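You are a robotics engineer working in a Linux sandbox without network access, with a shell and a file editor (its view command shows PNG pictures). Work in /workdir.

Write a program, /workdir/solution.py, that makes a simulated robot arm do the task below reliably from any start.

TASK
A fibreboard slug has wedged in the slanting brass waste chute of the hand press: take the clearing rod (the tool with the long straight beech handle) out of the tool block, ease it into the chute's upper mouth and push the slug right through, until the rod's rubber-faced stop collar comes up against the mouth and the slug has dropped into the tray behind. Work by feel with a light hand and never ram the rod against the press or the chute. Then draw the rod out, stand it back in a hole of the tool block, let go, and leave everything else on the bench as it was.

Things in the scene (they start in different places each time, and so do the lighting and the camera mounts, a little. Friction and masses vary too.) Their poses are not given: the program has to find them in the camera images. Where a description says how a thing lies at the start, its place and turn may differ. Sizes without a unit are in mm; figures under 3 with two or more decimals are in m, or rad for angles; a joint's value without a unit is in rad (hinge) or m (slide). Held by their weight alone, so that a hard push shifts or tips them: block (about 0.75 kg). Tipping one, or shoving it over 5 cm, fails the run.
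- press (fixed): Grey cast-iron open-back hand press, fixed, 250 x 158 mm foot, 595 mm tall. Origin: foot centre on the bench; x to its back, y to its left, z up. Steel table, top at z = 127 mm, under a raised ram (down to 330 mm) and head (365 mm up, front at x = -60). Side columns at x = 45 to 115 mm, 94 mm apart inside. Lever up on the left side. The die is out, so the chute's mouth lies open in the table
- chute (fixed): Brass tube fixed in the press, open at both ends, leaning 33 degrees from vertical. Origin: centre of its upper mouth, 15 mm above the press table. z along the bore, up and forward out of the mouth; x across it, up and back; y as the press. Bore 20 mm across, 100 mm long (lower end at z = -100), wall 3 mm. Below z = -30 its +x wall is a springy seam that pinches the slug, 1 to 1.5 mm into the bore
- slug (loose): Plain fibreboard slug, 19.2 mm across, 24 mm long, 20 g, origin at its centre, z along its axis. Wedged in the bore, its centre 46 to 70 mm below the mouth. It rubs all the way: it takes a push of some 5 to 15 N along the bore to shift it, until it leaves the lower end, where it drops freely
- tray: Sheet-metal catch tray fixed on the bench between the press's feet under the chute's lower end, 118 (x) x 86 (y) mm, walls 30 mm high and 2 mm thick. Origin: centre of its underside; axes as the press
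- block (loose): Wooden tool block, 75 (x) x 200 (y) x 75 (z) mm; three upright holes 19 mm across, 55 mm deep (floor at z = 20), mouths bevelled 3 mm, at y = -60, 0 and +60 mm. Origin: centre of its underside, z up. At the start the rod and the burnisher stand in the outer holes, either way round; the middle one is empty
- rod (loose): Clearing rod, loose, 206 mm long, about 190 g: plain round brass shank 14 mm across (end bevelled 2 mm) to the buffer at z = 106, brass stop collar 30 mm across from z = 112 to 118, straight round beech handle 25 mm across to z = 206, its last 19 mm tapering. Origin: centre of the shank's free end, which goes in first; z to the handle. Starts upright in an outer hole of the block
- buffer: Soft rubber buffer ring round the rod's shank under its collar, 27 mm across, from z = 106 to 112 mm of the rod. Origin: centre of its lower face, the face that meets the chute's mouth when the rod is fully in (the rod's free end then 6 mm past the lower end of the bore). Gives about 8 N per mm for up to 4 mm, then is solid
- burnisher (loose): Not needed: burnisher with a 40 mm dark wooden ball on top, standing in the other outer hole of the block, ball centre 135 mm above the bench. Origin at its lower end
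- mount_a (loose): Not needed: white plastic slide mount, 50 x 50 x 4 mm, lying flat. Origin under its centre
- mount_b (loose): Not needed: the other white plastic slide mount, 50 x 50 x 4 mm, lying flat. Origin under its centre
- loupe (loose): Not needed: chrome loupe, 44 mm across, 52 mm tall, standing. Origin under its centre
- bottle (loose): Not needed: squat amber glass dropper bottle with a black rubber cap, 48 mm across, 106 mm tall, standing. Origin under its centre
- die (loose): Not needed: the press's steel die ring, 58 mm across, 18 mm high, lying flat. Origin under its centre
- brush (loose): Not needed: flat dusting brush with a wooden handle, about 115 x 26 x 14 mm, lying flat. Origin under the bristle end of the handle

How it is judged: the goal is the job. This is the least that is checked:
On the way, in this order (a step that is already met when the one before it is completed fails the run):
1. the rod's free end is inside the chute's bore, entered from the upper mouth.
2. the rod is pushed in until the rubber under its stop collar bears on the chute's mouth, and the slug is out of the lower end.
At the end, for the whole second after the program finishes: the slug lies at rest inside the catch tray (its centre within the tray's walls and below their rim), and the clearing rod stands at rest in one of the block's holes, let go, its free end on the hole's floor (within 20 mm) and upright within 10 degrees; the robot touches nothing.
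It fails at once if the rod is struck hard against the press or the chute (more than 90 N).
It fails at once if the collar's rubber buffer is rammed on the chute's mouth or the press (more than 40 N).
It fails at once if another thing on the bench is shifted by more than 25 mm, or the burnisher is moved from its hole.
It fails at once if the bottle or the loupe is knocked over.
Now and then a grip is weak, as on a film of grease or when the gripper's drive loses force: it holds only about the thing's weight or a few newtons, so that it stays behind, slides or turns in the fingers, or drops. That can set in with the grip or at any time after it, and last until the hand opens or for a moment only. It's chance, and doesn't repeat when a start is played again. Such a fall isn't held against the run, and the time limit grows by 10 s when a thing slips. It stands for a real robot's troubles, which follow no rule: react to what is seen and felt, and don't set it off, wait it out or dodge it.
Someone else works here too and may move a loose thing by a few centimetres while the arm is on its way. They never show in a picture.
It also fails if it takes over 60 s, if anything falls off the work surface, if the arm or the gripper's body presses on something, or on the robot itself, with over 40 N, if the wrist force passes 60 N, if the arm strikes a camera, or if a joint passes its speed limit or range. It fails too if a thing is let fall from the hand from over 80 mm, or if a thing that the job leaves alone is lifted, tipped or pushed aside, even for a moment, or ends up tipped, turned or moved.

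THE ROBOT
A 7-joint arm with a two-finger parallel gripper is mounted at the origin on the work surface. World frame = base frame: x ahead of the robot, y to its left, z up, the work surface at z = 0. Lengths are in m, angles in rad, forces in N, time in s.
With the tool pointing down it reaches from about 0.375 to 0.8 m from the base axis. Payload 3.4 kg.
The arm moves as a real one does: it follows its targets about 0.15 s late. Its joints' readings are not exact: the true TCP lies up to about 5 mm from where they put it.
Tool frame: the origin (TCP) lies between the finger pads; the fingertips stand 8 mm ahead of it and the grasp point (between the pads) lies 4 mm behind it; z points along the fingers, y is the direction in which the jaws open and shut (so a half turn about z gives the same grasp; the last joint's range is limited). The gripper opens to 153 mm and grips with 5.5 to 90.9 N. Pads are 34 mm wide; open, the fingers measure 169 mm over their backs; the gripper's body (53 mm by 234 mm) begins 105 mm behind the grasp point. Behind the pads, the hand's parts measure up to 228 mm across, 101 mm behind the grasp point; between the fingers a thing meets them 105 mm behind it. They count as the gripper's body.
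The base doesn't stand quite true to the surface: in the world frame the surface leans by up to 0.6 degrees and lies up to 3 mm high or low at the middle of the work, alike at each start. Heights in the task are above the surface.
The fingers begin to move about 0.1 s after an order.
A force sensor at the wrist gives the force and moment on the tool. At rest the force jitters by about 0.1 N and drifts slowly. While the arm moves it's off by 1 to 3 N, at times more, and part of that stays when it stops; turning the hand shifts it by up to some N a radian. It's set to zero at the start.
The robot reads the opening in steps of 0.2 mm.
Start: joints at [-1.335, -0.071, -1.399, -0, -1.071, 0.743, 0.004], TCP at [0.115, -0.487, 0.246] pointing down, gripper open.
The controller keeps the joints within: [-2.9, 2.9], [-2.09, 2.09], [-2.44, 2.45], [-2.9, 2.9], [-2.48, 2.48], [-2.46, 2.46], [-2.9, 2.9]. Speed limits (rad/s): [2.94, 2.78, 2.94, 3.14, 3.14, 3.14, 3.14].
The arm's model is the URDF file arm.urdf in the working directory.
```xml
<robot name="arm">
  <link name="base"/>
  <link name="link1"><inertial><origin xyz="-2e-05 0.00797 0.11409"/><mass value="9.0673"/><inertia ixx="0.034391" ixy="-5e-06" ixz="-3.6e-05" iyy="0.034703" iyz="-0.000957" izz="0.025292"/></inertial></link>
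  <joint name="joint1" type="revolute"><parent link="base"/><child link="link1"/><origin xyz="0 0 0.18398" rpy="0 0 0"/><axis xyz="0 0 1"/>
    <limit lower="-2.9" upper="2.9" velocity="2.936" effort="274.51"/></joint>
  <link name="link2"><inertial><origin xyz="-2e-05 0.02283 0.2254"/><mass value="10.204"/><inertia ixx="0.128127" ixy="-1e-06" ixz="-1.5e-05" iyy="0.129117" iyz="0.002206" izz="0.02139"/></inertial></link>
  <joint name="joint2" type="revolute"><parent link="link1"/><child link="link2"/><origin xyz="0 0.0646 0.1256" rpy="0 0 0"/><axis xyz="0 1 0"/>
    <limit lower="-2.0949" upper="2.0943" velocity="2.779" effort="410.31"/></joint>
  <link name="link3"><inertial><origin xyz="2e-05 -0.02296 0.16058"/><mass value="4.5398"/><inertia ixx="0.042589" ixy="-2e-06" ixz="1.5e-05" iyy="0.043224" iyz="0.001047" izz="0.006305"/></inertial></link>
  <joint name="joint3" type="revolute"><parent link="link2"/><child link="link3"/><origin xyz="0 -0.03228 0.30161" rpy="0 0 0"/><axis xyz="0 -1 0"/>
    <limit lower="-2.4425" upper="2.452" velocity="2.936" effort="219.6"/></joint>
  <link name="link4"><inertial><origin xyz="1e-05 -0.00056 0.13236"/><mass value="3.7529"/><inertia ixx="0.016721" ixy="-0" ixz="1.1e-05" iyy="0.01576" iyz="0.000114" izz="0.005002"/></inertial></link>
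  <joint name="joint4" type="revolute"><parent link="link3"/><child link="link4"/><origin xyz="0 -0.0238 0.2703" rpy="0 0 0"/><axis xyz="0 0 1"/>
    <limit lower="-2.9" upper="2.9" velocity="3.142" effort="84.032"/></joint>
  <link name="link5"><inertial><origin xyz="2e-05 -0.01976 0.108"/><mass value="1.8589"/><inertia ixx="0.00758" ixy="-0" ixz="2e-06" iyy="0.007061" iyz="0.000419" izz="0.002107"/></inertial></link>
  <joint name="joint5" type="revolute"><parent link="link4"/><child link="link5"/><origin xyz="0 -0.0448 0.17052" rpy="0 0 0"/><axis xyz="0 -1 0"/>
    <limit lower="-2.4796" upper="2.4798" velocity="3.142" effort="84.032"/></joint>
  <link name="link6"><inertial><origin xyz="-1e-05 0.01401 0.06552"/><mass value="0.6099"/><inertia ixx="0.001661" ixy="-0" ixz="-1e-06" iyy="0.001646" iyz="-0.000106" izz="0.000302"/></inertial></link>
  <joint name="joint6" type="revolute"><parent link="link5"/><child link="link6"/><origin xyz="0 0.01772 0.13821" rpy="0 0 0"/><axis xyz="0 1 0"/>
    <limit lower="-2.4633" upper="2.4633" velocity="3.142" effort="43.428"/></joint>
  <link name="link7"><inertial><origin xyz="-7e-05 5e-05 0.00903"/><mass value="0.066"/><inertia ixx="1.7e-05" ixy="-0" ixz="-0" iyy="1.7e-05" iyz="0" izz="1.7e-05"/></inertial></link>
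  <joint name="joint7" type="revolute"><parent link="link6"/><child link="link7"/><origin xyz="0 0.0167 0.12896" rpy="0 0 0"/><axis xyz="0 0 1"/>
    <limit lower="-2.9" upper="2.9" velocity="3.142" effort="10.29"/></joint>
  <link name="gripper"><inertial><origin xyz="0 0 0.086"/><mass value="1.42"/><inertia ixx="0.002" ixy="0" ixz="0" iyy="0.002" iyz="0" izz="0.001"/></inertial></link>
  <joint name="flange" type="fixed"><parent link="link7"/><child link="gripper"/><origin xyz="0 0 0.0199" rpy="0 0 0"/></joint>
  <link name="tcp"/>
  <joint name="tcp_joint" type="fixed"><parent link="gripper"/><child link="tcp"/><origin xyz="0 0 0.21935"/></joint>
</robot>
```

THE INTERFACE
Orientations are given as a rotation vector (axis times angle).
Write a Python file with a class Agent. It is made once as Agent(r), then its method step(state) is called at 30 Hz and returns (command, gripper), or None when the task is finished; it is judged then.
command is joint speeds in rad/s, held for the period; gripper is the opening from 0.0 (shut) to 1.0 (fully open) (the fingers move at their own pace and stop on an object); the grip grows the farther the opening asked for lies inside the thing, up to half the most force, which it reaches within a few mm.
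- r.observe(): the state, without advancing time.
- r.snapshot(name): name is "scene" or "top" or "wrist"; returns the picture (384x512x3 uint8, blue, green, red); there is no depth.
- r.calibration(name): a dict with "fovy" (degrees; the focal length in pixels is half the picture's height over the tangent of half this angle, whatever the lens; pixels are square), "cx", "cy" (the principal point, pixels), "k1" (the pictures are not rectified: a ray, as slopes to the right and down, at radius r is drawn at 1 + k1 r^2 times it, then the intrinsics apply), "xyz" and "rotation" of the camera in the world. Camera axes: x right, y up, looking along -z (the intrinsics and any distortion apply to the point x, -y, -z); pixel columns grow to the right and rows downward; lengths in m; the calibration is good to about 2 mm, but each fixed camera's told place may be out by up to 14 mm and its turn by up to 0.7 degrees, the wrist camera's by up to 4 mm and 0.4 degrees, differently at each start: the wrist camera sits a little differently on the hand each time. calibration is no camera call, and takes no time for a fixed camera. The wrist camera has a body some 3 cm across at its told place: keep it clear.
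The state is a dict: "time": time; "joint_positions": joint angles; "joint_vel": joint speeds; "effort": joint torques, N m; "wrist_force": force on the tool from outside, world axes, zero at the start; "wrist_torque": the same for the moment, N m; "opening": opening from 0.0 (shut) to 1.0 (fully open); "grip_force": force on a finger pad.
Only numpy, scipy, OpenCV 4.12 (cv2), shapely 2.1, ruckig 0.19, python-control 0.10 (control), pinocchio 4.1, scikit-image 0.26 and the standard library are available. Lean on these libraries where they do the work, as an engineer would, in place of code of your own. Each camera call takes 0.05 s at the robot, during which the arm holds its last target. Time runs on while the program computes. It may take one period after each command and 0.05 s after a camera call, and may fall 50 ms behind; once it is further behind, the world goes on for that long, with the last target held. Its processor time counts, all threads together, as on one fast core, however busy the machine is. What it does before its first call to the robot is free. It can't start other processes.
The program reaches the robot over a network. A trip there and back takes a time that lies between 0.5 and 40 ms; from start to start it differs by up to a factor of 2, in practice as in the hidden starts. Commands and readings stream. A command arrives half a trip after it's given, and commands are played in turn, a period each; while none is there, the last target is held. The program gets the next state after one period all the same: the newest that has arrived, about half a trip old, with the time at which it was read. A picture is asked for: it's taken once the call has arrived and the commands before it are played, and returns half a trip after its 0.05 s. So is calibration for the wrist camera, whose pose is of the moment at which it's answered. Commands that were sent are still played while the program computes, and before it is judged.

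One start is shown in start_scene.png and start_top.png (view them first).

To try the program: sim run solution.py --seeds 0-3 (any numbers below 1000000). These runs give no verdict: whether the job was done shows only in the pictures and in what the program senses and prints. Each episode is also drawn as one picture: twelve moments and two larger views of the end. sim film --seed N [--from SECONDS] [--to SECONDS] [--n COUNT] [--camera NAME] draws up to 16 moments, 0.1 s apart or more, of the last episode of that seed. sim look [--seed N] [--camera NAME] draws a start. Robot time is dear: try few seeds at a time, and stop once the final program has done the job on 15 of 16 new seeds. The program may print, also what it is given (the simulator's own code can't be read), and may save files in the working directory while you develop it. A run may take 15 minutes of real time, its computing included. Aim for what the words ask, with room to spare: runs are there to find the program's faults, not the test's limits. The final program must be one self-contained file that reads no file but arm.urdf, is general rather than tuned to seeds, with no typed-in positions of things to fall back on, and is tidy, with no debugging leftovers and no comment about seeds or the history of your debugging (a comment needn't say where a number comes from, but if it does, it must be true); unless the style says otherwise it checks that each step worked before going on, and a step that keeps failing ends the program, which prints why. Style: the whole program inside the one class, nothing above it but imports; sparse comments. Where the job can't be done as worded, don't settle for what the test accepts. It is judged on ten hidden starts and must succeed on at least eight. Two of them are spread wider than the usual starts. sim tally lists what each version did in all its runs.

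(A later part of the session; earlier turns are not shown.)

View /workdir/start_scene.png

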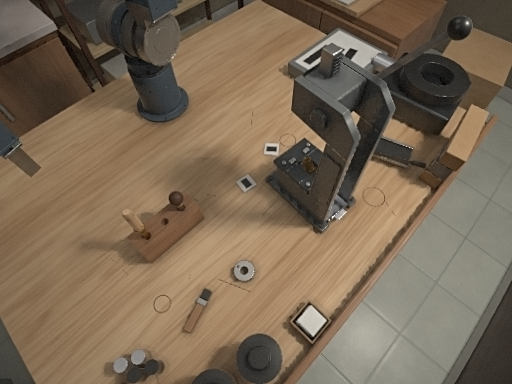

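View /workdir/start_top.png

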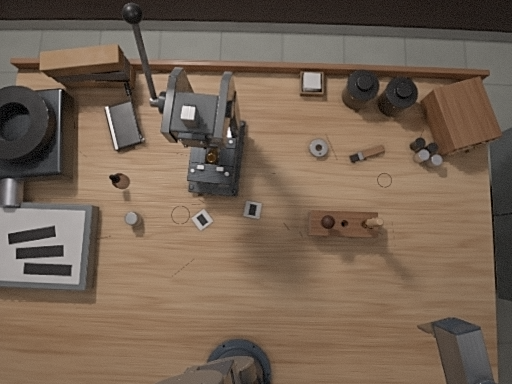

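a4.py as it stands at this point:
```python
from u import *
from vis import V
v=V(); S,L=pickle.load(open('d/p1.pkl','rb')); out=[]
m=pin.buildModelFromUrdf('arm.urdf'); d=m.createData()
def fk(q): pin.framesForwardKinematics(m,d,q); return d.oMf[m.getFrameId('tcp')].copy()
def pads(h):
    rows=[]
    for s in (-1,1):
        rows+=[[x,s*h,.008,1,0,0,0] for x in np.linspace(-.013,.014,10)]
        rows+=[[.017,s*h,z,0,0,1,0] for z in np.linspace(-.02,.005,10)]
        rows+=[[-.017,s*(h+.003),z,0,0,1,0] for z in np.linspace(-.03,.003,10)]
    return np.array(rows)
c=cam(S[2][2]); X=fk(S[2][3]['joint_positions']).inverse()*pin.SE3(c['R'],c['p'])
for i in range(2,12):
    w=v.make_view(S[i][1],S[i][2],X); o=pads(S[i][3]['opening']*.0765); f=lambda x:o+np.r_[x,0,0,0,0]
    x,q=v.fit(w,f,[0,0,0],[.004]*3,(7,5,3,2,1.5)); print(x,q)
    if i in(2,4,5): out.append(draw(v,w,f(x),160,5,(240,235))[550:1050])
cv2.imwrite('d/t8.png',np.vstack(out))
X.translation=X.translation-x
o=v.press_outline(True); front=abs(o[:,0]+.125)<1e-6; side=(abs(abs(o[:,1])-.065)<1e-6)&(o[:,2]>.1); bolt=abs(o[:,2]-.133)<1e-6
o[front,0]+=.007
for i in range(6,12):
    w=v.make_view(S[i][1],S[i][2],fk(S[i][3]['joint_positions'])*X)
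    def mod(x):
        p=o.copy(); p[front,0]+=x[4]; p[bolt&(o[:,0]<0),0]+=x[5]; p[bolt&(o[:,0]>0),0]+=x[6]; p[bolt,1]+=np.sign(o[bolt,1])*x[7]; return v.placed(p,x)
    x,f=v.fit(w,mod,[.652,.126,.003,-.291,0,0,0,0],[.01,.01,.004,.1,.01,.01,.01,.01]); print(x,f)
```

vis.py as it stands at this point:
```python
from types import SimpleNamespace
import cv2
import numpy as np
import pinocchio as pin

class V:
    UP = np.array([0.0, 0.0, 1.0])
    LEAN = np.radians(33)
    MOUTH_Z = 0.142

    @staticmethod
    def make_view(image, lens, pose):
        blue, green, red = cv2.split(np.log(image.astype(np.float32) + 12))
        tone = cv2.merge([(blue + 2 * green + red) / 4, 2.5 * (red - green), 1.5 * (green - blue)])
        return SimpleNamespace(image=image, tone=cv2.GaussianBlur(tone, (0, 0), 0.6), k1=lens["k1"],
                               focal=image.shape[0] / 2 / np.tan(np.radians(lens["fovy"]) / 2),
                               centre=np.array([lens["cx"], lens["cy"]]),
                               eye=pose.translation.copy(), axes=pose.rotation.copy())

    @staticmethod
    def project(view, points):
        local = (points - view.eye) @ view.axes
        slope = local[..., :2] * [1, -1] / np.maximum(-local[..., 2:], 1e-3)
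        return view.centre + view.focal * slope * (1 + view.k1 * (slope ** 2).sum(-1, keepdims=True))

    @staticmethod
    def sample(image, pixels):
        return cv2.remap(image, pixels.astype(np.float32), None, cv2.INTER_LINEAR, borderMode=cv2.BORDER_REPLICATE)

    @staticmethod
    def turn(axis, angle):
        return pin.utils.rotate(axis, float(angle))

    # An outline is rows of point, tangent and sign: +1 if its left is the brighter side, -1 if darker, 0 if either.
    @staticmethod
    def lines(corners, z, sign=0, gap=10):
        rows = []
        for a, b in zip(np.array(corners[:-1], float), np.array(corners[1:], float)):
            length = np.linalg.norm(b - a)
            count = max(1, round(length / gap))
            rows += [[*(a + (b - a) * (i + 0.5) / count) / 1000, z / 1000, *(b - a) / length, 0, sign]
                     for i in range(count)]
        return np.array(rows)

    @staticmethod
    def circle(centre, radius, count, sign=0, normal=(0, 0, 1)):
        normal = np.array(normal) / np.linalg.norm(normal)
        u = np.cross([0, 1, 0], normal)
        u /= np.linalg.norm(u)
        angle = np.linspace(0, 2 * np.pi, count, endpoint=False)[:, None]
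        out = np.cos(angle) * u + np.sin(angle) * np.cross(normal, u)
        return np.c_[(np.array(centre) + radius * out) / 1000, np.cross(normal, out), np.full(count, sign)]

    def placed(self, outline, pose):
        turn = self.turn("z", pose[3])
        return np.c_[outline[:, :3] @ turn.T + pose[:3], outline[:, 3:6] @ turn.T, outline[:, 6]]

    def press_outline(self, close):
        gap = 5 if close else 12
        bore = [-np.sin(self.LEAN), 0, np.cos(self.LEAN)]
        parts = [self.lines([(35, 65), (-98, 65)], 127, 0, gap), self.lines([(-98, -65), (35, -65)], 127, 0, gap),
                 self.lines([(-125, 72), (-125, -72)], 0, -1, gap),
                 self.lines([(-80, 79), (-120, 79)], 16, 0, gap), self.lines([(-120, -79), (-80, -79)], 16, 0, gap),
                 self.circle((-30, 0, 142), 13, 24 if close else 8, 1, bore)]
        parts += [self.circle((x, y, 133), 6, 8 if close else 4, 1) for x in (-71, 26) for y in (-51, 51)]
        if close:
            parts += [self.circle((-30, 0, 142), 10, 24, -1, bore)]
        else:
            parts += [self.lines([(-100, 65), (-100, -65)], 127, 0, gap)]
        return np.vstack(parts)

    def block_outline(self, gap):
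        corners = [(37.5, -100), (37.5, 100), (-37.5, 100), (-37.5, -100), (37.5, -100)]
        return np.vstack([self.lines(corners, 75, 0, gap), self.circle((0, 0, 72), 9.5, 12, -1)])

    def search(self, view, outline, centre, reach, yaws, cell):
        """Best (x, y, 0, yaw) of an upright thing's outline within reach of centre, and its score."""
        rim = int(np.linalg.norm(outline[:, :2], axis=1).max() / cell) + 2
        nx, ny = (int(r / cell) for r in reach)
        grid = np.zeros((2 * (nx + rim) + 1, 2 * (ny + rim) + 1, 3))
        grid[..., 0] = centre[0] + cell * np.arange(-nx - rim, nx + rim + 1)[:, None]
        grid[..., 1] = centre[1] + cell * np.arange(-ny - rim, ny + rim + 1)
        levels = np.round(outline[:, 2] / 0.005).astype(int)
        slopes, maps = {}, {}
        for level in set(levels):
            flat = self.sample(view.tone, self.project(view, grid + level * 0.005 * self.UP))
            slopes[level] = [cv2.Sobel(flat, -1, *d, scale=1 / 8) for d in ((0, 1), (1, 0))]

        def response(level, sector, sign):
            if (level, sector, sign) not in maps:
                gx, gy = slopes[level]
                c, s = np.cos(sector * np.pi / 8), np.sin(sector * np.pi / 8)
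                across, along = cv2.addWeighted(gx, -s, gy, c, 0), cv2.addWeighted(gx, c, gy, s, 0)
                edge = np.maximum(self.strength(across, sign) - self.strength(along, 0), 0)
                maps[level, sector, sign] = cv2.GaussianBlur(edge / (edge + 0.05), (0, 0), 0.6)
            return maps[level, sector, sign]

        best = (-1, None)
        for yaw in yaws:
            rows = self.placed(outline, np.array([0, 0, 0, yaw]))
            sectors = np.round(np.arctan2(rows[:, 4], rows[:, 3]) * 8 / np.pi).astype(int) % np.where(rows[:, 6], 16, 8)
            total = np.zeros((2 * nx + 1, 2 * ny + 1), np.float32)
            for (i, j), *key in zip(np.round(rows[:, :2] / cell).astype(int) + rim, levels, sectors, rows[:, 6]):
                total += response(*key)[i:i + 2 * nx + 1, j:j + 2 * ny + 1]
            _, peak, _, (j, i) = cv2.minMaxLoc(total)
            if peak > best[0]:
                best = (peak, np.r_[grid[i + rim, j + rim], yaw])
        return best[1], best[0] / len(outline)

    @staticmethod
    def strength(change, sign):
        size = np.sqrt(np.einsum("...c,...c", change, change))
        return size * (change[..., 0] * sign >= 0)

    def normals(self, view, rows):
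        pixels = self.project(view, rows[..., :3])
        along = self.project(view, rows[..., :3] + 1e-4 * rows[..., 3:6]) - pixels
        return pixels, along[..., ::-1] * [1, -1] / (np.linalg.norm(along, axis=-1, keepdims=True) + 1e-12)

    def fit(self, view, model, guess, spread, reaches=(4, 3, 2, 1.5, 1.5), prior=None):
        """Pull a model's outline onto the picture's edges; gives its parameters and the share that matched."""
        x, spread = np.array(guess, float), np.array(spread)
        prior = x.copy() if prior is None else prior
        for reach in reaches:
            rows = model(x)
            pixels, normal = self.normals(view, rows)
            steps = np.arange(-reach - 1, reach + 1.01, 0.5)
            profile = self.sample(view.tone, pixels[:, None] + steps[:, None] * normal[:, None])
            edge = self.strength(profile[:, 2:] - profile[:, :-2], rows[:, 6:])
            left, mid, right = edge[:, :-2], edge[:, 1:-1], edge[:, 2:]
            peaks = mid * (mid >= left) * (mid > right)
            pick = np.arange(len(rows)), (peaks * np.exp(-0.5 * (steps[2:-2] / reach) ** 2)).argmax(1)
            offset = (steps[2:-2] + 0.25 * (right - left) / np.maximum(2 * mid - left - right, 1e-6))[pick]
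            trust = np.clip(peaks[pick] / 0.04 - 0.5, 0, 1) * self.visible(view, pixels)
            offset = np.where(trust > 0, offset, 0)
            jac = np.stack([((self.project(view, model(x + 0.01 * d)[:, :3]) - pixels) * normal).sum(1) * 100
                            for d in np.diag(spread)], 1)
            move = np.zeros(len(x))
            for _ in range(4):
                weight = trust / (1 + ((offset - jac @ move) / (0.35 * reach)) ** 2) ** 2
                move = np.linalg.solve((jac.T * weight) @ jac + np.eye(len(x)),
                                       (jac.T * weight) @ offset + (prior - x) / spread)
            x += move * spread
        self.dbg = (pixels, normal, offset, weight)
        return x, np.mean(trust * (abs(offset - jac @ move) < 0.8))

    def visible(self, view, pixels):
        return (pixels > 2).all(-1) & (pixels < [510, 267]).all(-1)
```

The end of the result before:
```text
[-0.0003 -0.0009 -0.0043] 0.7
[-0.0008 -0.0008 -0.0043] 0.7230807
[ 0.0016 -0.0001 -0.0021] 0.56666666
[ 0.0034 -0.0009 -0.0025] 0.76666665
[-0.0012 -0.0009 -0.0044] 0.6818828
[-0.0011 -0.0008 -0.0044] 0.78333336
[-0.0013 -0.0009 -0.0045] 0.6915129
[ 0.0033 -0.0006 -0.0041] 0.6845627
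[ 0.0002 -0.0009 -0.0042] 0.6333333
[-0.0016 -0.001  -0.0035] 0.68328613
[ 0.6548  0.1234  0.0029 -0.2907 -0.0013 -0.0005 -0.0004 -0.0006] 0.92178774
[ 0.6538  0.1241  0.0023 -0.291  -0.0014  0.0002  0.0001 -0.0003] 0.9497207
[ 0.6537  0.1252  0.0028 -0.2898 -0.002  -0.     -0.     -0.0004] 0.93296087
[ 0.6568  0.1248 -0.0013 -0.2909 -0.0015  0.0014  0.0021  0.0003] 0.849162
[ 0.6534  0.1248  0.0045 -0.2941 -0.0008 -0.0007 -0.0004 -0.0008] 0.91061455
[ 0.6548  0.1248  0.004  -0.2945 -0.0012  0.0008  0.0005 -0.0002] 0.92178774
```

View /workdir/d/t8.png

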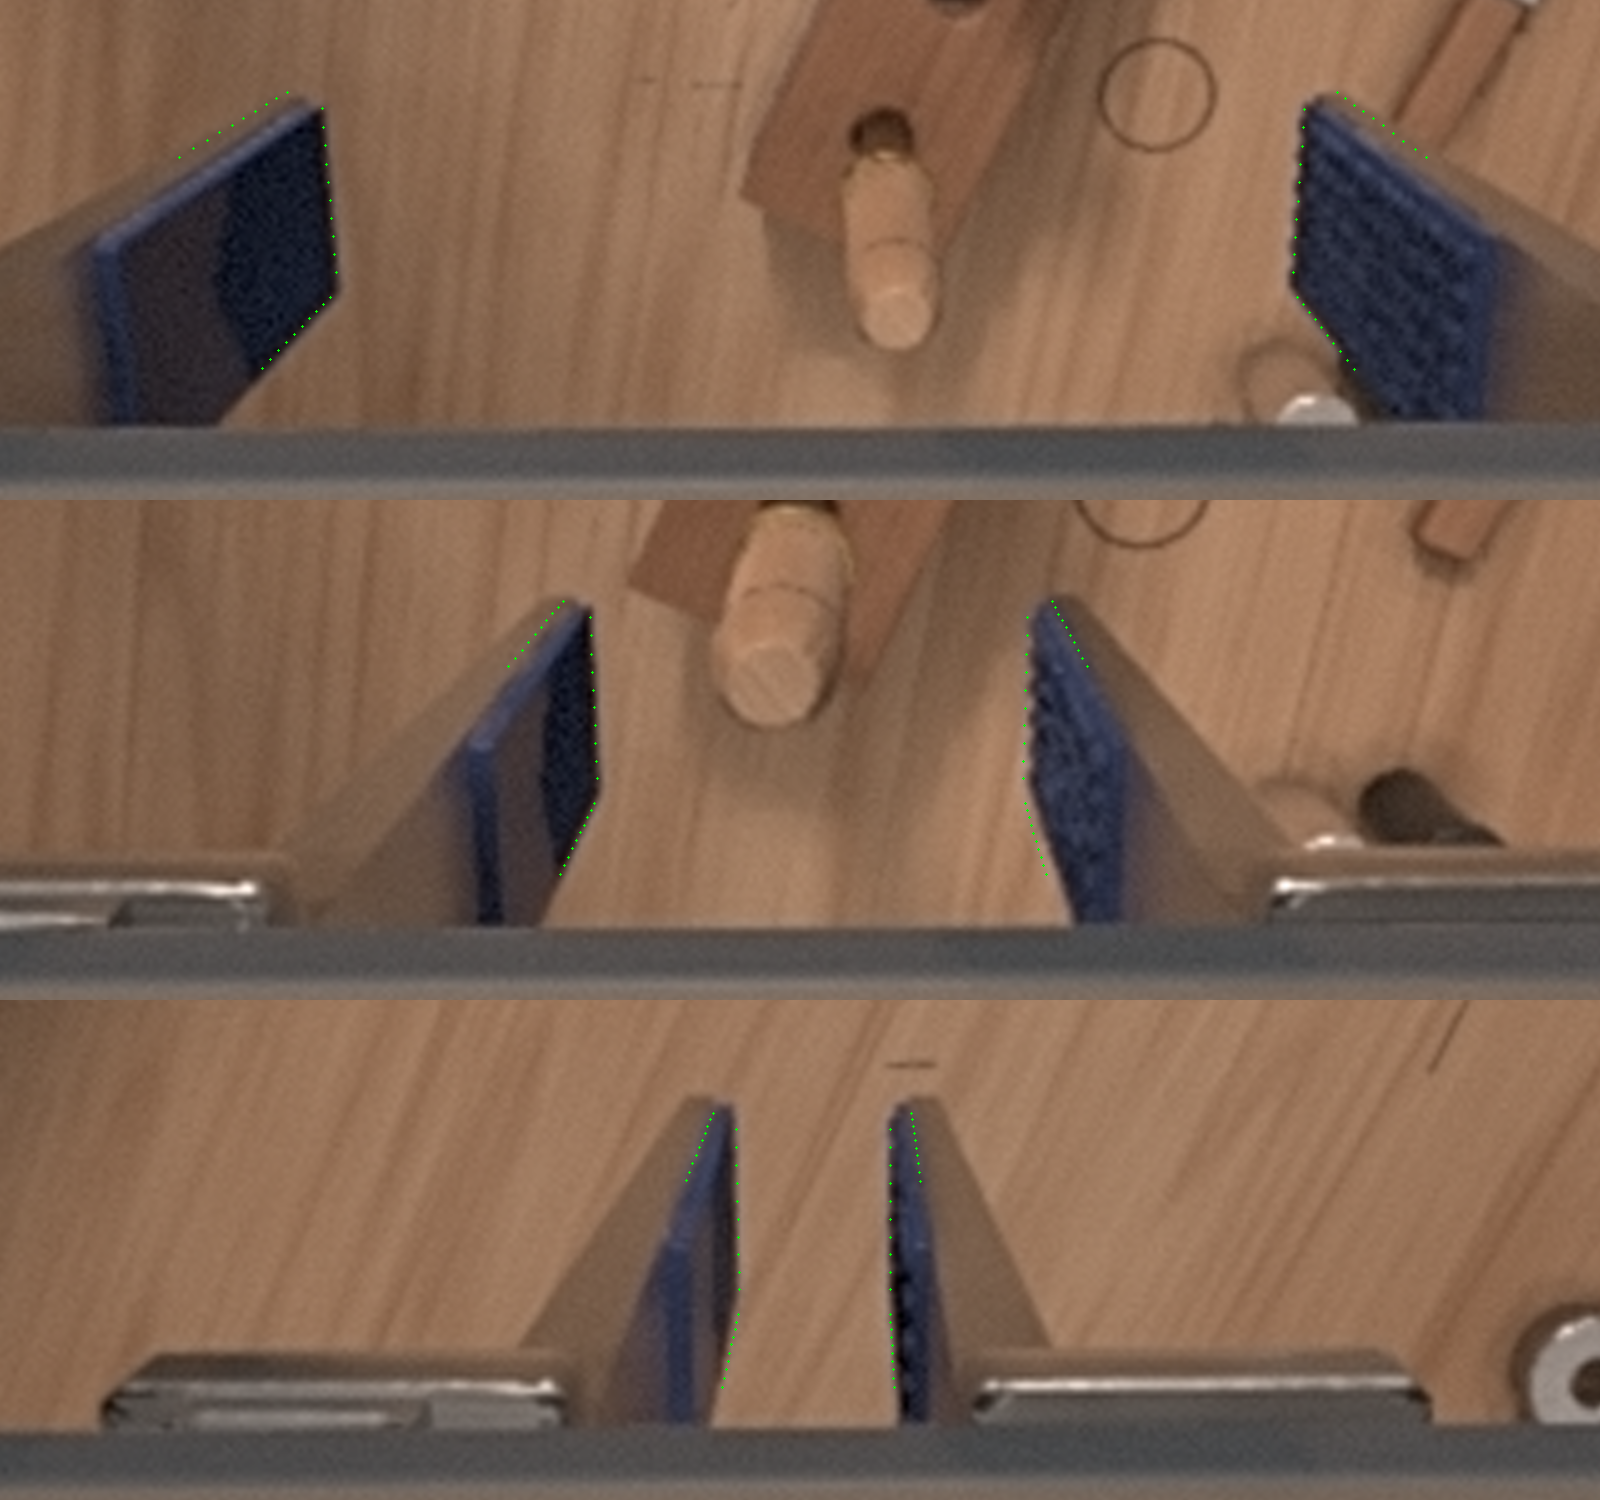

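```bash
cd /workdir; cat > a5.py <<'E'
exec(open('a4.py').read().split('for i in range(2,12)')[0])
c['R']=X.rotation;c['p']=X.translation
for h,pts in [(.0765,[(325,85),(342,270),(222,400),(118,228),(138,400)]),(-.0765,[(1303,85),(1293,270),(1400,400),(1485,228)]),(.0795,[(308,75),(95,222)]),(-.0795,[(1325,72),(1505,215)])]:
    for u,w in pts:
        r=ray(c,[80+(u+.5)/5-.5,190+(w+.5)/5-.5]); print(h,1000*(c['p']+r*(h-.0009-c['p'][1])/r[1]))
E
python a5.py
```

```text
0.0765 [-13.2756  75.6      4.2409]
0.0765 [17.6977 75.6     4.6012]
0.0765 [ 18.1474  75.6    -37.2673]
0.0765 [-12.9394  75.6    -55.8425]
0.0765 [  8.0711  75.6    -56.0872]
-0.0765 [-13.0186 -77.4      5.3951]
-0.0765 [ 17.2702 -77.4      3.8263]
-0.0765 [ 16.518  -77.4    -40.0654]
-0.0765 [-13.7496 -77.4    -57.6982]
0.0795 [-14.5871  78.6      5.3796]
0.0795 [-13.3409  78.6    -55.0274]
-0.0795 [-15.3424 -80.4      4.564 ]
-0.0795 [-14.5756 -80.4    -55.8397]
```

```bash
cd /workdir; cat > solution.py <<'E'
from types import SimpleNamespace

import cv2
import numpy as np
import pinocchio as pin


class Agent:
    """Clears the press's chute with the rod. Frames of the rod and of holes have z pointing inwards."""

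    DT = 1 / 30
    UP = np.array([0.0, 0.0, 1.0])
    DOWNWARD = np.diag([1.0, -1.0, -1.0])
    STROKE = 0.153
    LEAN = np.radians(33)
    MOUTH = np.array([-0.035, 0.0, 0.142])
    HOLE = np.array([0.0, -0.06, 0.075])
    HOLE_DEPTH = 0.055
    SHANK = 0.106
    GRIP = 0.155

    class Failed(Exception):
        pass

    def __init__(self, r):
        cv2.setNumThreads(1)
        self.r = r
        self.model = pin.buildModelFromUrdf("arm.urdf")
        self.data = self.model.createData()
        self.tcp = self.model.getFrameId("tcp")
        self.state = r.observe()
        self.q = np.array(self.state["joint_positions"])
        self.jaws = 1.0
        self.held = None
        self.job = self.run()

    def step(self, state):
        self.state = state
        try:
            target = next(self.job)
        except StopIteration:
            return None
        except self.Failed as why:
            self.say(f"stopped: {why}")
            return None
        speed = (target - self.q) / self.DT
        speed /= max(1, (abs(speed) / (0.85 * self.model.velocityLimit)).max())
        self.q = self.q + speed * self.DT
        return speed, self.jaws

    def say(self, text):
        print(f"{self.state['time']:5.1f} s  {text}")

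    def run(self):
        self.calibrate_wrist()
        self.survey()
        yield from self.take_rod()
        yield from self.travel(self.ik(self.chute() * self.shift(z=-0.07 - self.GRIP), self.at_chute))
        yield from self.settle()
        self.find_press(0.05)
        yield from self.line(self.chute() * self.shift(z=-0.02 - self.GRIP))
        yield from self.settle()
        self.find_press(0.01)
        yield from self.line(self.chute() * self.shift(z=-0.008 - self.GRIP))
        yield from self.settle()
        self.look()
        yield from self.tare()
        ok = yield from self.feed(self.chute(), 0.008, 0.010, 6)
        print(ok, self.depth(self.chute()))
        if ok:
            ok = yield from self.feed(self.chute(), 0.06, 0.022, 26)
            self.look()
            ok = yield from self.feed(self.chute(), 0.096, 0.022, 26)
            print(ok, self.depth(self.chute()))
            ok = yield from self.feed(self.chute(), 0.115, 0.005, 18)
            print(ok, self.depth(self.chute()))
            self.look()
        yield from self.feed(self.chute(), -0.03, 0.06, 20)
        self.look()
        yield from self.travel(self.ik(self.hole() * self.shift(z=-0.05 - self.GRIP), self.at_block))
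        yield from self.settle()
        self.find_block(0.07)
        yield from self.line(self.hole() * self.shift(z=-0.01 - self.GRIP))
        yield from self.settle()
        self.find_block(0.02)
        yield from self.tare()
        ok = yield from self.feed(self.hole(), 0.045, 0.02, 6)
        ok = ok and not (yield from self.feed(self.hole(), 0.065, 0.006, 4))
        print(ok, self.depth(self.hole()))
        self.jaws = 0.45
        yield from self.wait(0.5)
        self.look()
        yield from self.line(self.fk(self.q) * self.shift(z=-0.09))
        yield from self.settle()
        self.look()

    def take_rod(self):
        self.jaws = 0.45
        yield from self.travel(self.at_block)
        yield from self.settle()
        self.find_block(0.08)
        yield from self.line(self.hole() * self.shift(z=-0.175))
        yield from self.settle()
        self.find_block(0.06)
        yield from self.line(self.hole() * self.shift(z=self.HOLE_DEPTH - self.GRIP))
        yield from self.settle()
        self.look()
        yield from self.tare()
        self.jaws = 0.1
        yield from self.wait(0.7)
        self.look()
        self.held = self.shift(z=self.GRIP)
        yield from self.line(self.fk(self.q) * self.shift(z=-0.1))
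        yield from self.settle()
        self.look()

    # ---- places

    @staticmethod
    def shift(x=0.0, y=0.0, z=0.0):
        return pin.SE3(np.eye(3), np.array([x, y, z], float))

    @staticmethod
    def turn(axis, angle):
        return pin.utils.rotate(axis, float(angle))

    def chute(self):
        yaw = self.turn("z", self.press[3])
        return pin.SE3(yaw @ self.turn("y", -self.LEAN) @ self.DOWNWARD @ self.turn("z", self.chute_roll),
                       self.press[:3] + yaw @ self.MOUTH)

    def hole(self):
        return pin.SE3(self.turn("z", self.hole_yaw) @ self.DOWNWARD,
                       self.block[:3] + self.turn("z", self.block[3]) @ self.HOLE)

    def survey(self):
        view = self.look("top")
        self.press, score = self.search(view, self.press_outline(False), (0.68, 0.0), (0.2, 0.36),
                                        np.radians(np.arange(-48, 49, 4)), 0.003)
        yaws = np.radians(np.arange(-60, 61, 4))
        self.block, score = self.search(view, self.block_outline(False), (0.5, -0.15), (0.26, 0.5),
                                        np.r_[yaws, yaws + np.pi], 0.003)
        print(self.press, self.block)
        self.plan_chute()
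        self.plan_block()

    def plan_chute(self):
        # The camera goes on the robot's side of the rod, away from the head, as far as the last joint allows.
        for self.chute_roll in np.radians(sorted(range(-28, 29, 4), key=abs)):
            outer = self.ik(self.chute() * self.shift(z=-0.07 - self.GRIP))
            outer[6] = (outer[6] + np.pi) % (2 * np.pi) - np.pi
            inner = self.ik(self.chute() * self.shift(z=self.SHANK - self.GRIP), outer)
            if max(abs(outer[6]), abs(inner[6])) < 2.76:
                self.at_chute = outer
                return
        raise self.Failed("the chute is out of the arm's range")

    def plan_block(self):
        self.hole_yaw = 0.0
        q = self.ik(self.hole() * self.shift(z=-0.05 - self.GRIP))

        def cost(roll):
            return (abs(roll - self.at_chute[6]) + 0.8 * abs(roll - self.q[6])
                    + 200 * max(0, 0.08 - self.clearance(np.r_[q[:6], roll], block=False)))

        roll = min(np.linspace(-2.6, 2.6, 27), key=cost)
        self.hole_yaw = q[6] - roll
        self.at_block = np.r_[q[:6], roll]

    # ---- motion

    def fk(self, q):
        pin.framesForwardKinematics(self.model, self.data, q)
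        return self.data.oMf[self.tcp].copy()

    def hand(self):
        return self.fk(np.array(self.state["joint_positions"]))

    def ik(self, pose, seed=None):
        x, y, _ = pose.translation
        q = np.array([np.arctan2(y, x), 0, -1.4, 0, -1.07, 0.7, 0]) if seed is None else seed.copy()
        if seed is None:
            q[6] = np.arctan2(*(self.fk(q).rotation.T @ pose.rotation)[1::-1, 0])
        for _ in range(40):
            now = self.fk(q)
            # The spare joint is tied to the elbow, so that both straighten at long reach.
            bend = np.tanh(q[2] / 0.6)
            error = np.r_[pose.translation - now.translation, pin.log3(pose.rotation @ now.rotation.T),
                          1.1 * bend - q[4]]
            if abs(error).max() < 1e-5:
                break
            jac = np.vstack([pin.computeFrameJacobian(self.model, self.data, q, self.tcp, pin.LOCAL_WORLD_ALIGNED),
                             [0, 0, -1.1 / 0.6 * (1 - bend ** 2), 0, 1, 0, 0]])
            move = np.linalg.solve(jac.T @ jac + 1e-5 * np.eye(7), jac.T @ error)
            q += move / max(1, abs(move).max() / 0.3)
        return q

    def clearance(self, q, block=True):
        """Least distance of the hand, its camera and the rod from the press, the block and the clutter."""
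        pose = self.fk(q)
        balls = [(0, y, z, 0.04) for y in (-0.09, -0.045, 0, 0.045, 0.09) for z in (-0.13, -0.17)]
        balls += [(0, y, z, 0.02) for y in (-0.04, 0.04) for z in (-0.005, -0.04, -0.08)]
        balls += [(*self.mount.translation, 0.025), (0, 0, -0.26, 0.05), (0, 0, -0.37, 0.07)]
        if self.held is not None:
            balls += [(*self.held.act(-s * self.UP), 0.012) for s in (0.005, 0.04, 0.08, 0.12)]
        balls = np.array(balls)
        points = balls[:, :3] @ pose.rotation.T + pose.translation
        boxes = [(self.press, (-0.125, -0.08, 0), (0.125, 0.08, 0.15)),
                 (self.press, (0.035, -0.07, 0), (0.12, 0.07, 0.4)),
                 (self.press, (-0.065, -0.08, 0.33), (0.12, 0.11, 0.6))]
        if block:
            boxes += [(self.block, (-0.07, -0.13, 0), (0.07, 0.13, 0.075)),
                      (self.block, (-0.05, 0.01, 0), (0.05, 0.11, 0.155))]
            if self.held is None:
                boxes += [(self.block, (-0.05, -0.11, 0), (0.05, -0.01, 0.226))]
        least = np.inf
        for place, low, high in boxes:
            local = (points - place[:3]) @ self.turn("z", place[3])
            out = np.maximum(low - local, local - high)
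            gap = np.linalg.norm(np.maximum(out, 0), axis=1) + np.minimum(out.max(1), 0)
            least = min(least, (gap - balls[:, 3]).min())
        return least

    def ramp(self, duration):
        u = np.linspace(0, 1, int(duration / self.DT) + 2)[1:]
        return u ** 3 * (10 - 15 * u + 6 * u ** 2)

    def travel(self, goal):
        """Arch over to the goal in joint space, drawn in towards the base as far as clearance demands."""
        def curve(knots, u):
            return np.stack([(1 - u) ** 3, 3 * u * (1 - u) ** 2, 3 * u ** 2 * (1 - u), u ** 3], 1) @ knots

        def knot(q, inward, rise):
            pose = self.fk(q)
            radius = np.hypot(*pose.translation[:2])
            scale = np.clip(radius - inward, min(radius, 0.36), 0.62) / radius
            return self.ik(pin.SE3(pose.rotation, pose.translation * [scale, scale, 1] + rise * self.UP), q)

        start, best = self.q, (-np.inf, None)
        wanted = min(0.04, self.clearance(start) - 0.003, self.clearance(goal) - 0.003)
        for share, inward, rise in ((0.25, 0.02, 0.07), (0.15, 0.07, 0.1), (0.05, 0.14, 0.12), (0, 0.25, 0.14)):
            knots = np.array([start, knot(start + share * (goal - start), inward, rise),
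                              knot(goal + share * (start - goal), inward, rise), goal])
            knots[:, 6] = np.clip(knots[:, 6], -2.88, 2.88)
            gap = min(self.clearance(q) for q in curve(knots, np.linspace(0.04, 0.96, 16)))
            if gap > best[0]:
                best = (gap, knots)
            if gap >= wanted:
                break
        print("travel", share, best[0], wanted, goal.round(2))
        if best[0] < min(wanted, 0.005):
            raise self.Failed("no clear way for the arm")
        path = curve(best[1], self.ramp(1.0))
        speed = abs(np.diff(path, axis=0)).max(0) / self.DT / (0.75 * self.model.velocityLimit)
        surge = abs(np.diff(path, 2, axis=0)).max(0) / self.DT ** 2 / [3, 3, 3, 5, 5, 5, 8]
        yield from curve(best[1], self.ramp(max(speed.max(), np.sqrt(surge.max()))))

    def line(self, goal, surge=0.5):
        start = self.fk(self.q)
        move, spin = goal.translation - start.translation, pin.log3(goal.rotation @ start.rotation.T)
        length = np.linalg.norm(move) + 0.25 * np.linalg.norm(spin)
        for u in self.ramp(max(0.2, np.sqrt(5.8 * length / surge))):
            yield self.ik(pin.SE3(pin.exp3(u * spin) @ start.rotation, start.translation + u * move), self.q)

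    def wait(self, seconds):
        for _ in range(round(seconds / self.DT)):
            yield self.q

    def settle(self, within=0.0007):
        yield from self.wait(0.2)
        for _ in range(24):
            if np.linalg.norm(self.hand().translation - self.fk(self.q).translation) < within:
                break
            yield self.q

    def tare(self):
        readings = []
        for _ in range(4):
            yield self.q
            readings.append(self.state["wrist_force"])
        self.zero = np.mean(readings, 0)

    def depth(self, bore):
        return bore.actInv(self.hand() * self.held).translation[2]

    def feed(self, bore, depth, speed, limit):
        """Slide the rod along a bore, yielding sideways; False if the resistance reaches the limit first."""
        rod = bore.actInv(self.fk(self.q) * self.held)
        tip, pace = rod.translation.copy(), 0.0
        way = np.sign(depth - tip[2])
        while (left := way * (depth - tip[2])) > 1e-6:
            force = bore.rotation.T @ (self.state["wrist_force"] - self.zero)
            if -way * force[2] > limit:
                tip[2] = self.depth(bore)
                yield self.ik(bore * pin.SE3(rod.rotation, tip) * self.held.inverse(), self.q)
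                return False
            side = np.linalg.norm(force[:2])
            if side > 3:
                tip[:2] += force[:2] / side * min(0.0006 * (side - 3), 0.006) * self.DT
            pace = min(speed, pace + 0.25 * self.DT)
            tip[2] += way * min(pace * self.DT, left)
            yield self.ik(bore * pin.SE3(rod.rotation, tip) * self.held.inverse(), self.q)
        return True

    # ---- sight

    @staticmethod
    def told_pose(lens):
        return pin.SE3(pin.exp3(np.array(lens["rotation"], float)), np.array(lens["xyz"], float))

    def look(self, camera="wrist"):
        image = self.r.snapshot(camera)
        self.state = self.r.observe()
        if camera == "wrist":
            return self.make_view(image, self.lens, self.hand() * self.mount)
        lens = self.r.calibration(camera)
        return self.make_view(image, lens, self.told_pose(lens))

    def calibrate_wrist(self):
        self.lens = self.r.calibration("wrist")
        self.mount = self.hand().actInv(self.told_pose(self.lens))
        view = self.look()
        offset, share = self.fit(view, lambda x: self.moved(self.pad_outline(), self.hand() * self.shift(*x)),
                                 np.zeros(3), [0.004] * 3, (7, 5, 3, 2, 1.5))
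        print("mount", offset, share)
        if share > 0.5:
            self.mount = self.shift(*-offset) * self.mount

    def locate(self, outline, guess, reach):
        view = self.look()
        yaws = guess[3] + np.arange(-reach, reach + 1e-6, 0.005) * 7
        rough, score = self.search(view, outline(False), guess, (reach, reach), yaws, 0.002)
        rows = outline(True)
        pose, share = self.fit(view, lambda x: self.placed(rows, x), rough, [0.01, 0.01, 0.004, 0.1])
        self.say(f"{pose.round(4)} {score:.2f} {share:.2f}")
        return pose

    def find_press(self, reach):
        self.press = self.locate(self.press_outline, self.press, reach)

    def find_block(self, reach):
        self.block = self.locate(self.block_outline, self.block, reach)

    @staticmethod
    def make_view(image, lens, pose):
        return SimpleNamespace(image=image, light=cv2.GaussianBlur(image.astype(np.float32) + 12, (0, 0), 0.6),
                               focal=image.shape[0] / 2 / np.tan(np.radians(lens["fovy"]) / 2),
                               centre=np.array([lens["cx"], lens["cy"]]), k1=lens["k1"],
                               eye=pose.translation.copy(), axes=pose.rotation.copy())

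    TONE = np.array([[0.25, 0.5, 0.25], [0, -2.5, 2.5], [-1.5, 1.5, 0]], np.float32)

    @staticmethod
    def moved(outline, pose):
        return np.c_[outline[:, :3] @ pose.rotation.T + pose.translation, outline[:, 3:6] @ pose.rotation.T,
                     outline[:, 6]]

    def placed(self, outline, place):
        return self.moved(outline, pin.SE3(self.turn("z", place[3]), np.array(place[:3], float)))

    def pad_outline(self):
        rows = []
        for side in (-1, 1):
            y = side * self.state["opening"] * self.STROKE / 2
            rows += [[x, y, 0.008, 1, 0, 0, 0] for x in np.linspace(-0.012, 0.013, 10)]
            for z in np.linspace(-0.022, 0.004, 10):
                rows += [[0.0155, y, z, 0, 0, 1, 0], [-0.016, y + side * 0.003, z, 0, 0, 1, 0]]
        return np.array(rows)

    def press_outline(self, fine):
        gap = 5 if fine else 12
        bore = [-np.sin(self.LEAN), 0, np.cos(self.LEAN)]
        parts = [self.lines([(30, y), (-103, y)], 127, 0, gap) for y in (-65, 65)]
        parts += [self.lines([(-85, y), (-120, y)], 16, 0, gap) for y in (-79, 79)]
        parts += [self.lines([(-124.5, 72), (-124.5, -72)], 0, -1, gap),
                  self.circle(self.MOUTH * 1000, 13, 24 if fine else 8, 1, bore)]
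        parts += [self.circle((x, y, 133), 5.7, 8 if fine else 4, 1) for x in (-76, 21) for y in (-50.7, 50.7)]
        parts += [self.circle(self.MOUTH * 1000, 10, 24, -1, bore) if fine
                  else self.lines([(-105, 65), (-105, -65)], 127, 0, gap)]
        return np.vstack(parts)

    def block_outline(self, fine):
        corners = [(37.5, -100), (37.5, 100), (-37.5, 100), (-37.5, -100), (37.5, -100)]
        parts = [self.lines(corners, 75, 0, 5 if fine else 15), self.circle((0, 0, 72), 9.5, 12, -1)]
        if not fine:
            parts += [self.circle((0, 60, 135), 20, 12, -1)]
        return np.vstack(parts)

E
python - <<'E'
import re
s=open('/workdir/vis.py').read()
def get(name):
    m=re.search(r'((    #.*\n)?(    @staticmethod\n)?    def '+name+r'\(.*?\n(        .*\n|\n)*)',s); return m.group(1).rstrip('\n')+'\n\n'
t=''.join(get(n) for n in 'project sample lines circle search strength normals fit visible'.split())
t=t.replace("flat = self.sample(view.tone, self.project(view, grid + level * 0.005 * self.UP))","flat = self.sample(tone, self.project(view, grid + level * 0.005 * self.UP))").replace("        slopes, maps = {}, {}\n","        tone, slopes, maps = cv2.transform(np.log(view.light), self.TONE), {}, {}\n")
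t=t.replace("self.sample(view.tone, pixels[:, None] + steps[:, None] * normal[:, None])\n","self.sample(view.light, pixels[:, None] + steps[:, None] * normal[:, None])\n            profile = profile / profile.mean(1, keepdims=True) @ self.TONE.T\n").replace("        self.dbg = (pixels, normal, offset, weight)\n","")
open('/workdir/solution.py','a').write(t.rstrip()+'\n')
E
cat > tail.txt <<'E'


import pickle, hashlib, glob
_A = Agent
class Agent(_A):
    def __init__(s, r):
        s.L = []; s.S = []; s.n = len(glob.glob('d/run_*.pkl')); print('log', s.n); s.dump(); super().__init__(r)
    def dump(s): pickle.dump((s.L, s.S), open(f'd/run_{s.n}.pkl', 'wb'))
    def info(s):
        return {k: (v.homogeneous if isinstance(v, pin.SE3) else v) for k in 'state q held press block zero mount lens chute_roll hole_yaw jaws'.split() for v in [getattr(s, k, None)]}
    def look(s, camera='wrist'):
        v = super().look(camera); s.S.append((camera, v.image, s.info(), s.r.calibration(camera) if camera != 'wrist' else None)); return v
    def step(s, st):
        try: o = super().step(st)
        except Exception: s.dump(); raise
        s.L.append(s.info())
        if o is None or len(s.L) % 150 == 0: s.dump()
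        return o
E
cat > dev.sh <<'E'
cat solution.py tail.txt $2 > dev.py; sim run dev.py --seeds $1
E
sh dev.sh 0-2
```

```text
seed 0: ran (38.1 s, 0.27 s of it while the program computed)
  peaks (forces smoothed over 0.04 s; joint_speed as a share of its limit): {'wrist_N': 18.09, 'joint_speed': 0.73}
  printed:
    log 2
    mount [ 0.0018432  -0.00080743 -0.00346207] 0.8
    [ 0.662       0.129       0.         -0.27925268] [ 0.509      -0.408       0.         -0.27925268]
    travel 0.25 0.04760553333803373 0.036000208035541756 [-0.75  0.51 -0.72 -0.   -0.92  1.   -2.  ]
      3.2 s  [ 0.5018 -0.4121 -0.0008 -0.2579] 0.58 0.79
      4.1 s  [ 0.5023 -0.4122 -0.001  -0.2588] 0.62 0.78
    travel 0 0.021289688563221627 0.03499999895950941 [ 0.77 -0.43 -1.69 -0.49 -1.09  0.48 -2.17]
     12.2 s  [ 0.6567  0.1232  0.0012 -0.2923] 0.67 0.96
     14.1 s  [ 0.6563  0.1238  0.0016 -0.2915] 0.65 0.87
    True 0.006333965780144826
    True 0.09278295316453819
    False 0.10329951507600346
    travel 0.05 0.008763910873544146 0.006320767432877557 [-0.77  0.5  -0.72 -0.   -0.92  1.   -2.01]
     28.5 s  [ 0.5014 -0.4106 -0.0067 -0.2598] 0.60 0.80
     30.3 s  [ 0.5023 -0.4125  0.0006 -0.2567] 0.60 0.70
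    True 0.05585059698383385
seed 1: ran (34.04 s, 0.29 s of it while the program computed)
  peaks (forces smoothed over 0.04 s; joint_speed as a share of its limit): {'wrist_N': 17.75, 'joint_speed': 0.75}
  printed:
    log 0
    mount [ 0.00156475  0.00276204 -0.00255544] 0.8333333
    [0.635      0.183      0.         0.27925268] [ 0.416      -0.351       0.          3.14159265]
    travel 0.25 0.04607190651642022 0.03599999699792099 [-0.61 -0.04 -1.3  -0.   -1.07  0.81  2.6 ]
      3.7 s  [ 4.253e-01 -3.763e-01  1.400e-03  3.106e+00] 0.53 0.69
      4.7 s  [ 4.255e-01 -3.762e-01  8.000e-04  3.106e+00] 0.52 0.79
    travel 0.25 0.04857333758140779 0.03499999966680406 [ 0.29 -0.75 -1.87 -0.01 -1.1   0.35  2.73]
     11.4 s  [ 6.549e-01  1.646e-01 -1.000e-04  2.698e-01] 0.61 0.88
     13.3 s  [6.538e-01 1.649e-01 1.000e-04 2.716e-01] 0.64 0.86
    True 0.006310436275837257
    True 0.09251764580223147
    False 0.09661190930074405
    travel 0.25 0.01548621796829534 0.006286906019713003 [-0.63  0.04 -1.23  0.   -1.06  0.81  2.57]
     25.2 s  [ 4.2540e-01 -3.7640e-01  7.0000e-04  3.1057e+00] 0.52 0.80
     26.9 s  [ 4.2520e-01 -3.7610e-01  1.1000e-03  3.1084e+00] 0.52 0.76
    True 0.049840888183456444
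seed 2: ran (29.32 s, 0.3 s of it while the program computed)
  peaks (forces smoothed over 0.04 s; joint_speed as a share of its limit): {'wrist_N': 14.0, 'joint_speed': 0.74}
  printed:
    log 1
    mount [ 0.00214996 -0.00078589 -0.00149973] 0.9
    [ 0.623      -0.09        0.         -0.27925268] [ 0.422      -0.342       0.          3.28121899]
    travel 0.25 0.04606069635751868 0.03599999697295102 [-0.6  -0.06 -1.33 -0.   -1.07  0.8  -2.2 ]
      3.4 s  [ 4.0990e-01 -3.4710e-01  1.8000e-03  3.2446e+00] 0.43 0.70
      4.2 s  [ 4.0970e-01 -3.4230e-01  1.0000e-03  3.2455e+00] 0.33 0.60
    travel 0.05 0.05518794285593312 0.034999999794592854 [ 0.13 -0.84 -1.93 -0.22 -1.1   0.42 -2.71]
     11.5 s  [ 6.153e-01 -9.320e-02  3.000e-04 -2.481e-01] 0.68 0.94
     13.4 s  [ 6.156e-01 -9.350e-02 -4.000e-04 -2.488e-01] 0.68 0.87
    False -0.005890702681558189
    travel 0.15 0.02003373133467266 0.006348848809828957 [-0.61 -0.09 -1.35 -0.   -1.08  0.81 -2.21]
     17.8 s  [ 4.0340e-01 -2.8760e-01  1.5000e-03  3.2399e+00] 0.35 0.42
     19.8 s  [ 3.8530e-01 -2.6740e-01 -1.0000e-03  3.1982e+00] 0.26 0.28
    False 0.06352582252102258
seed 0 drawn, picture: /workdir/pics/film_6_0.png
seed 1 drawn, picture: /workdir/pics/film_6_1.png
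seed 2 drawn, picture: /workdir/pics/film_6_2.png
3 run
```

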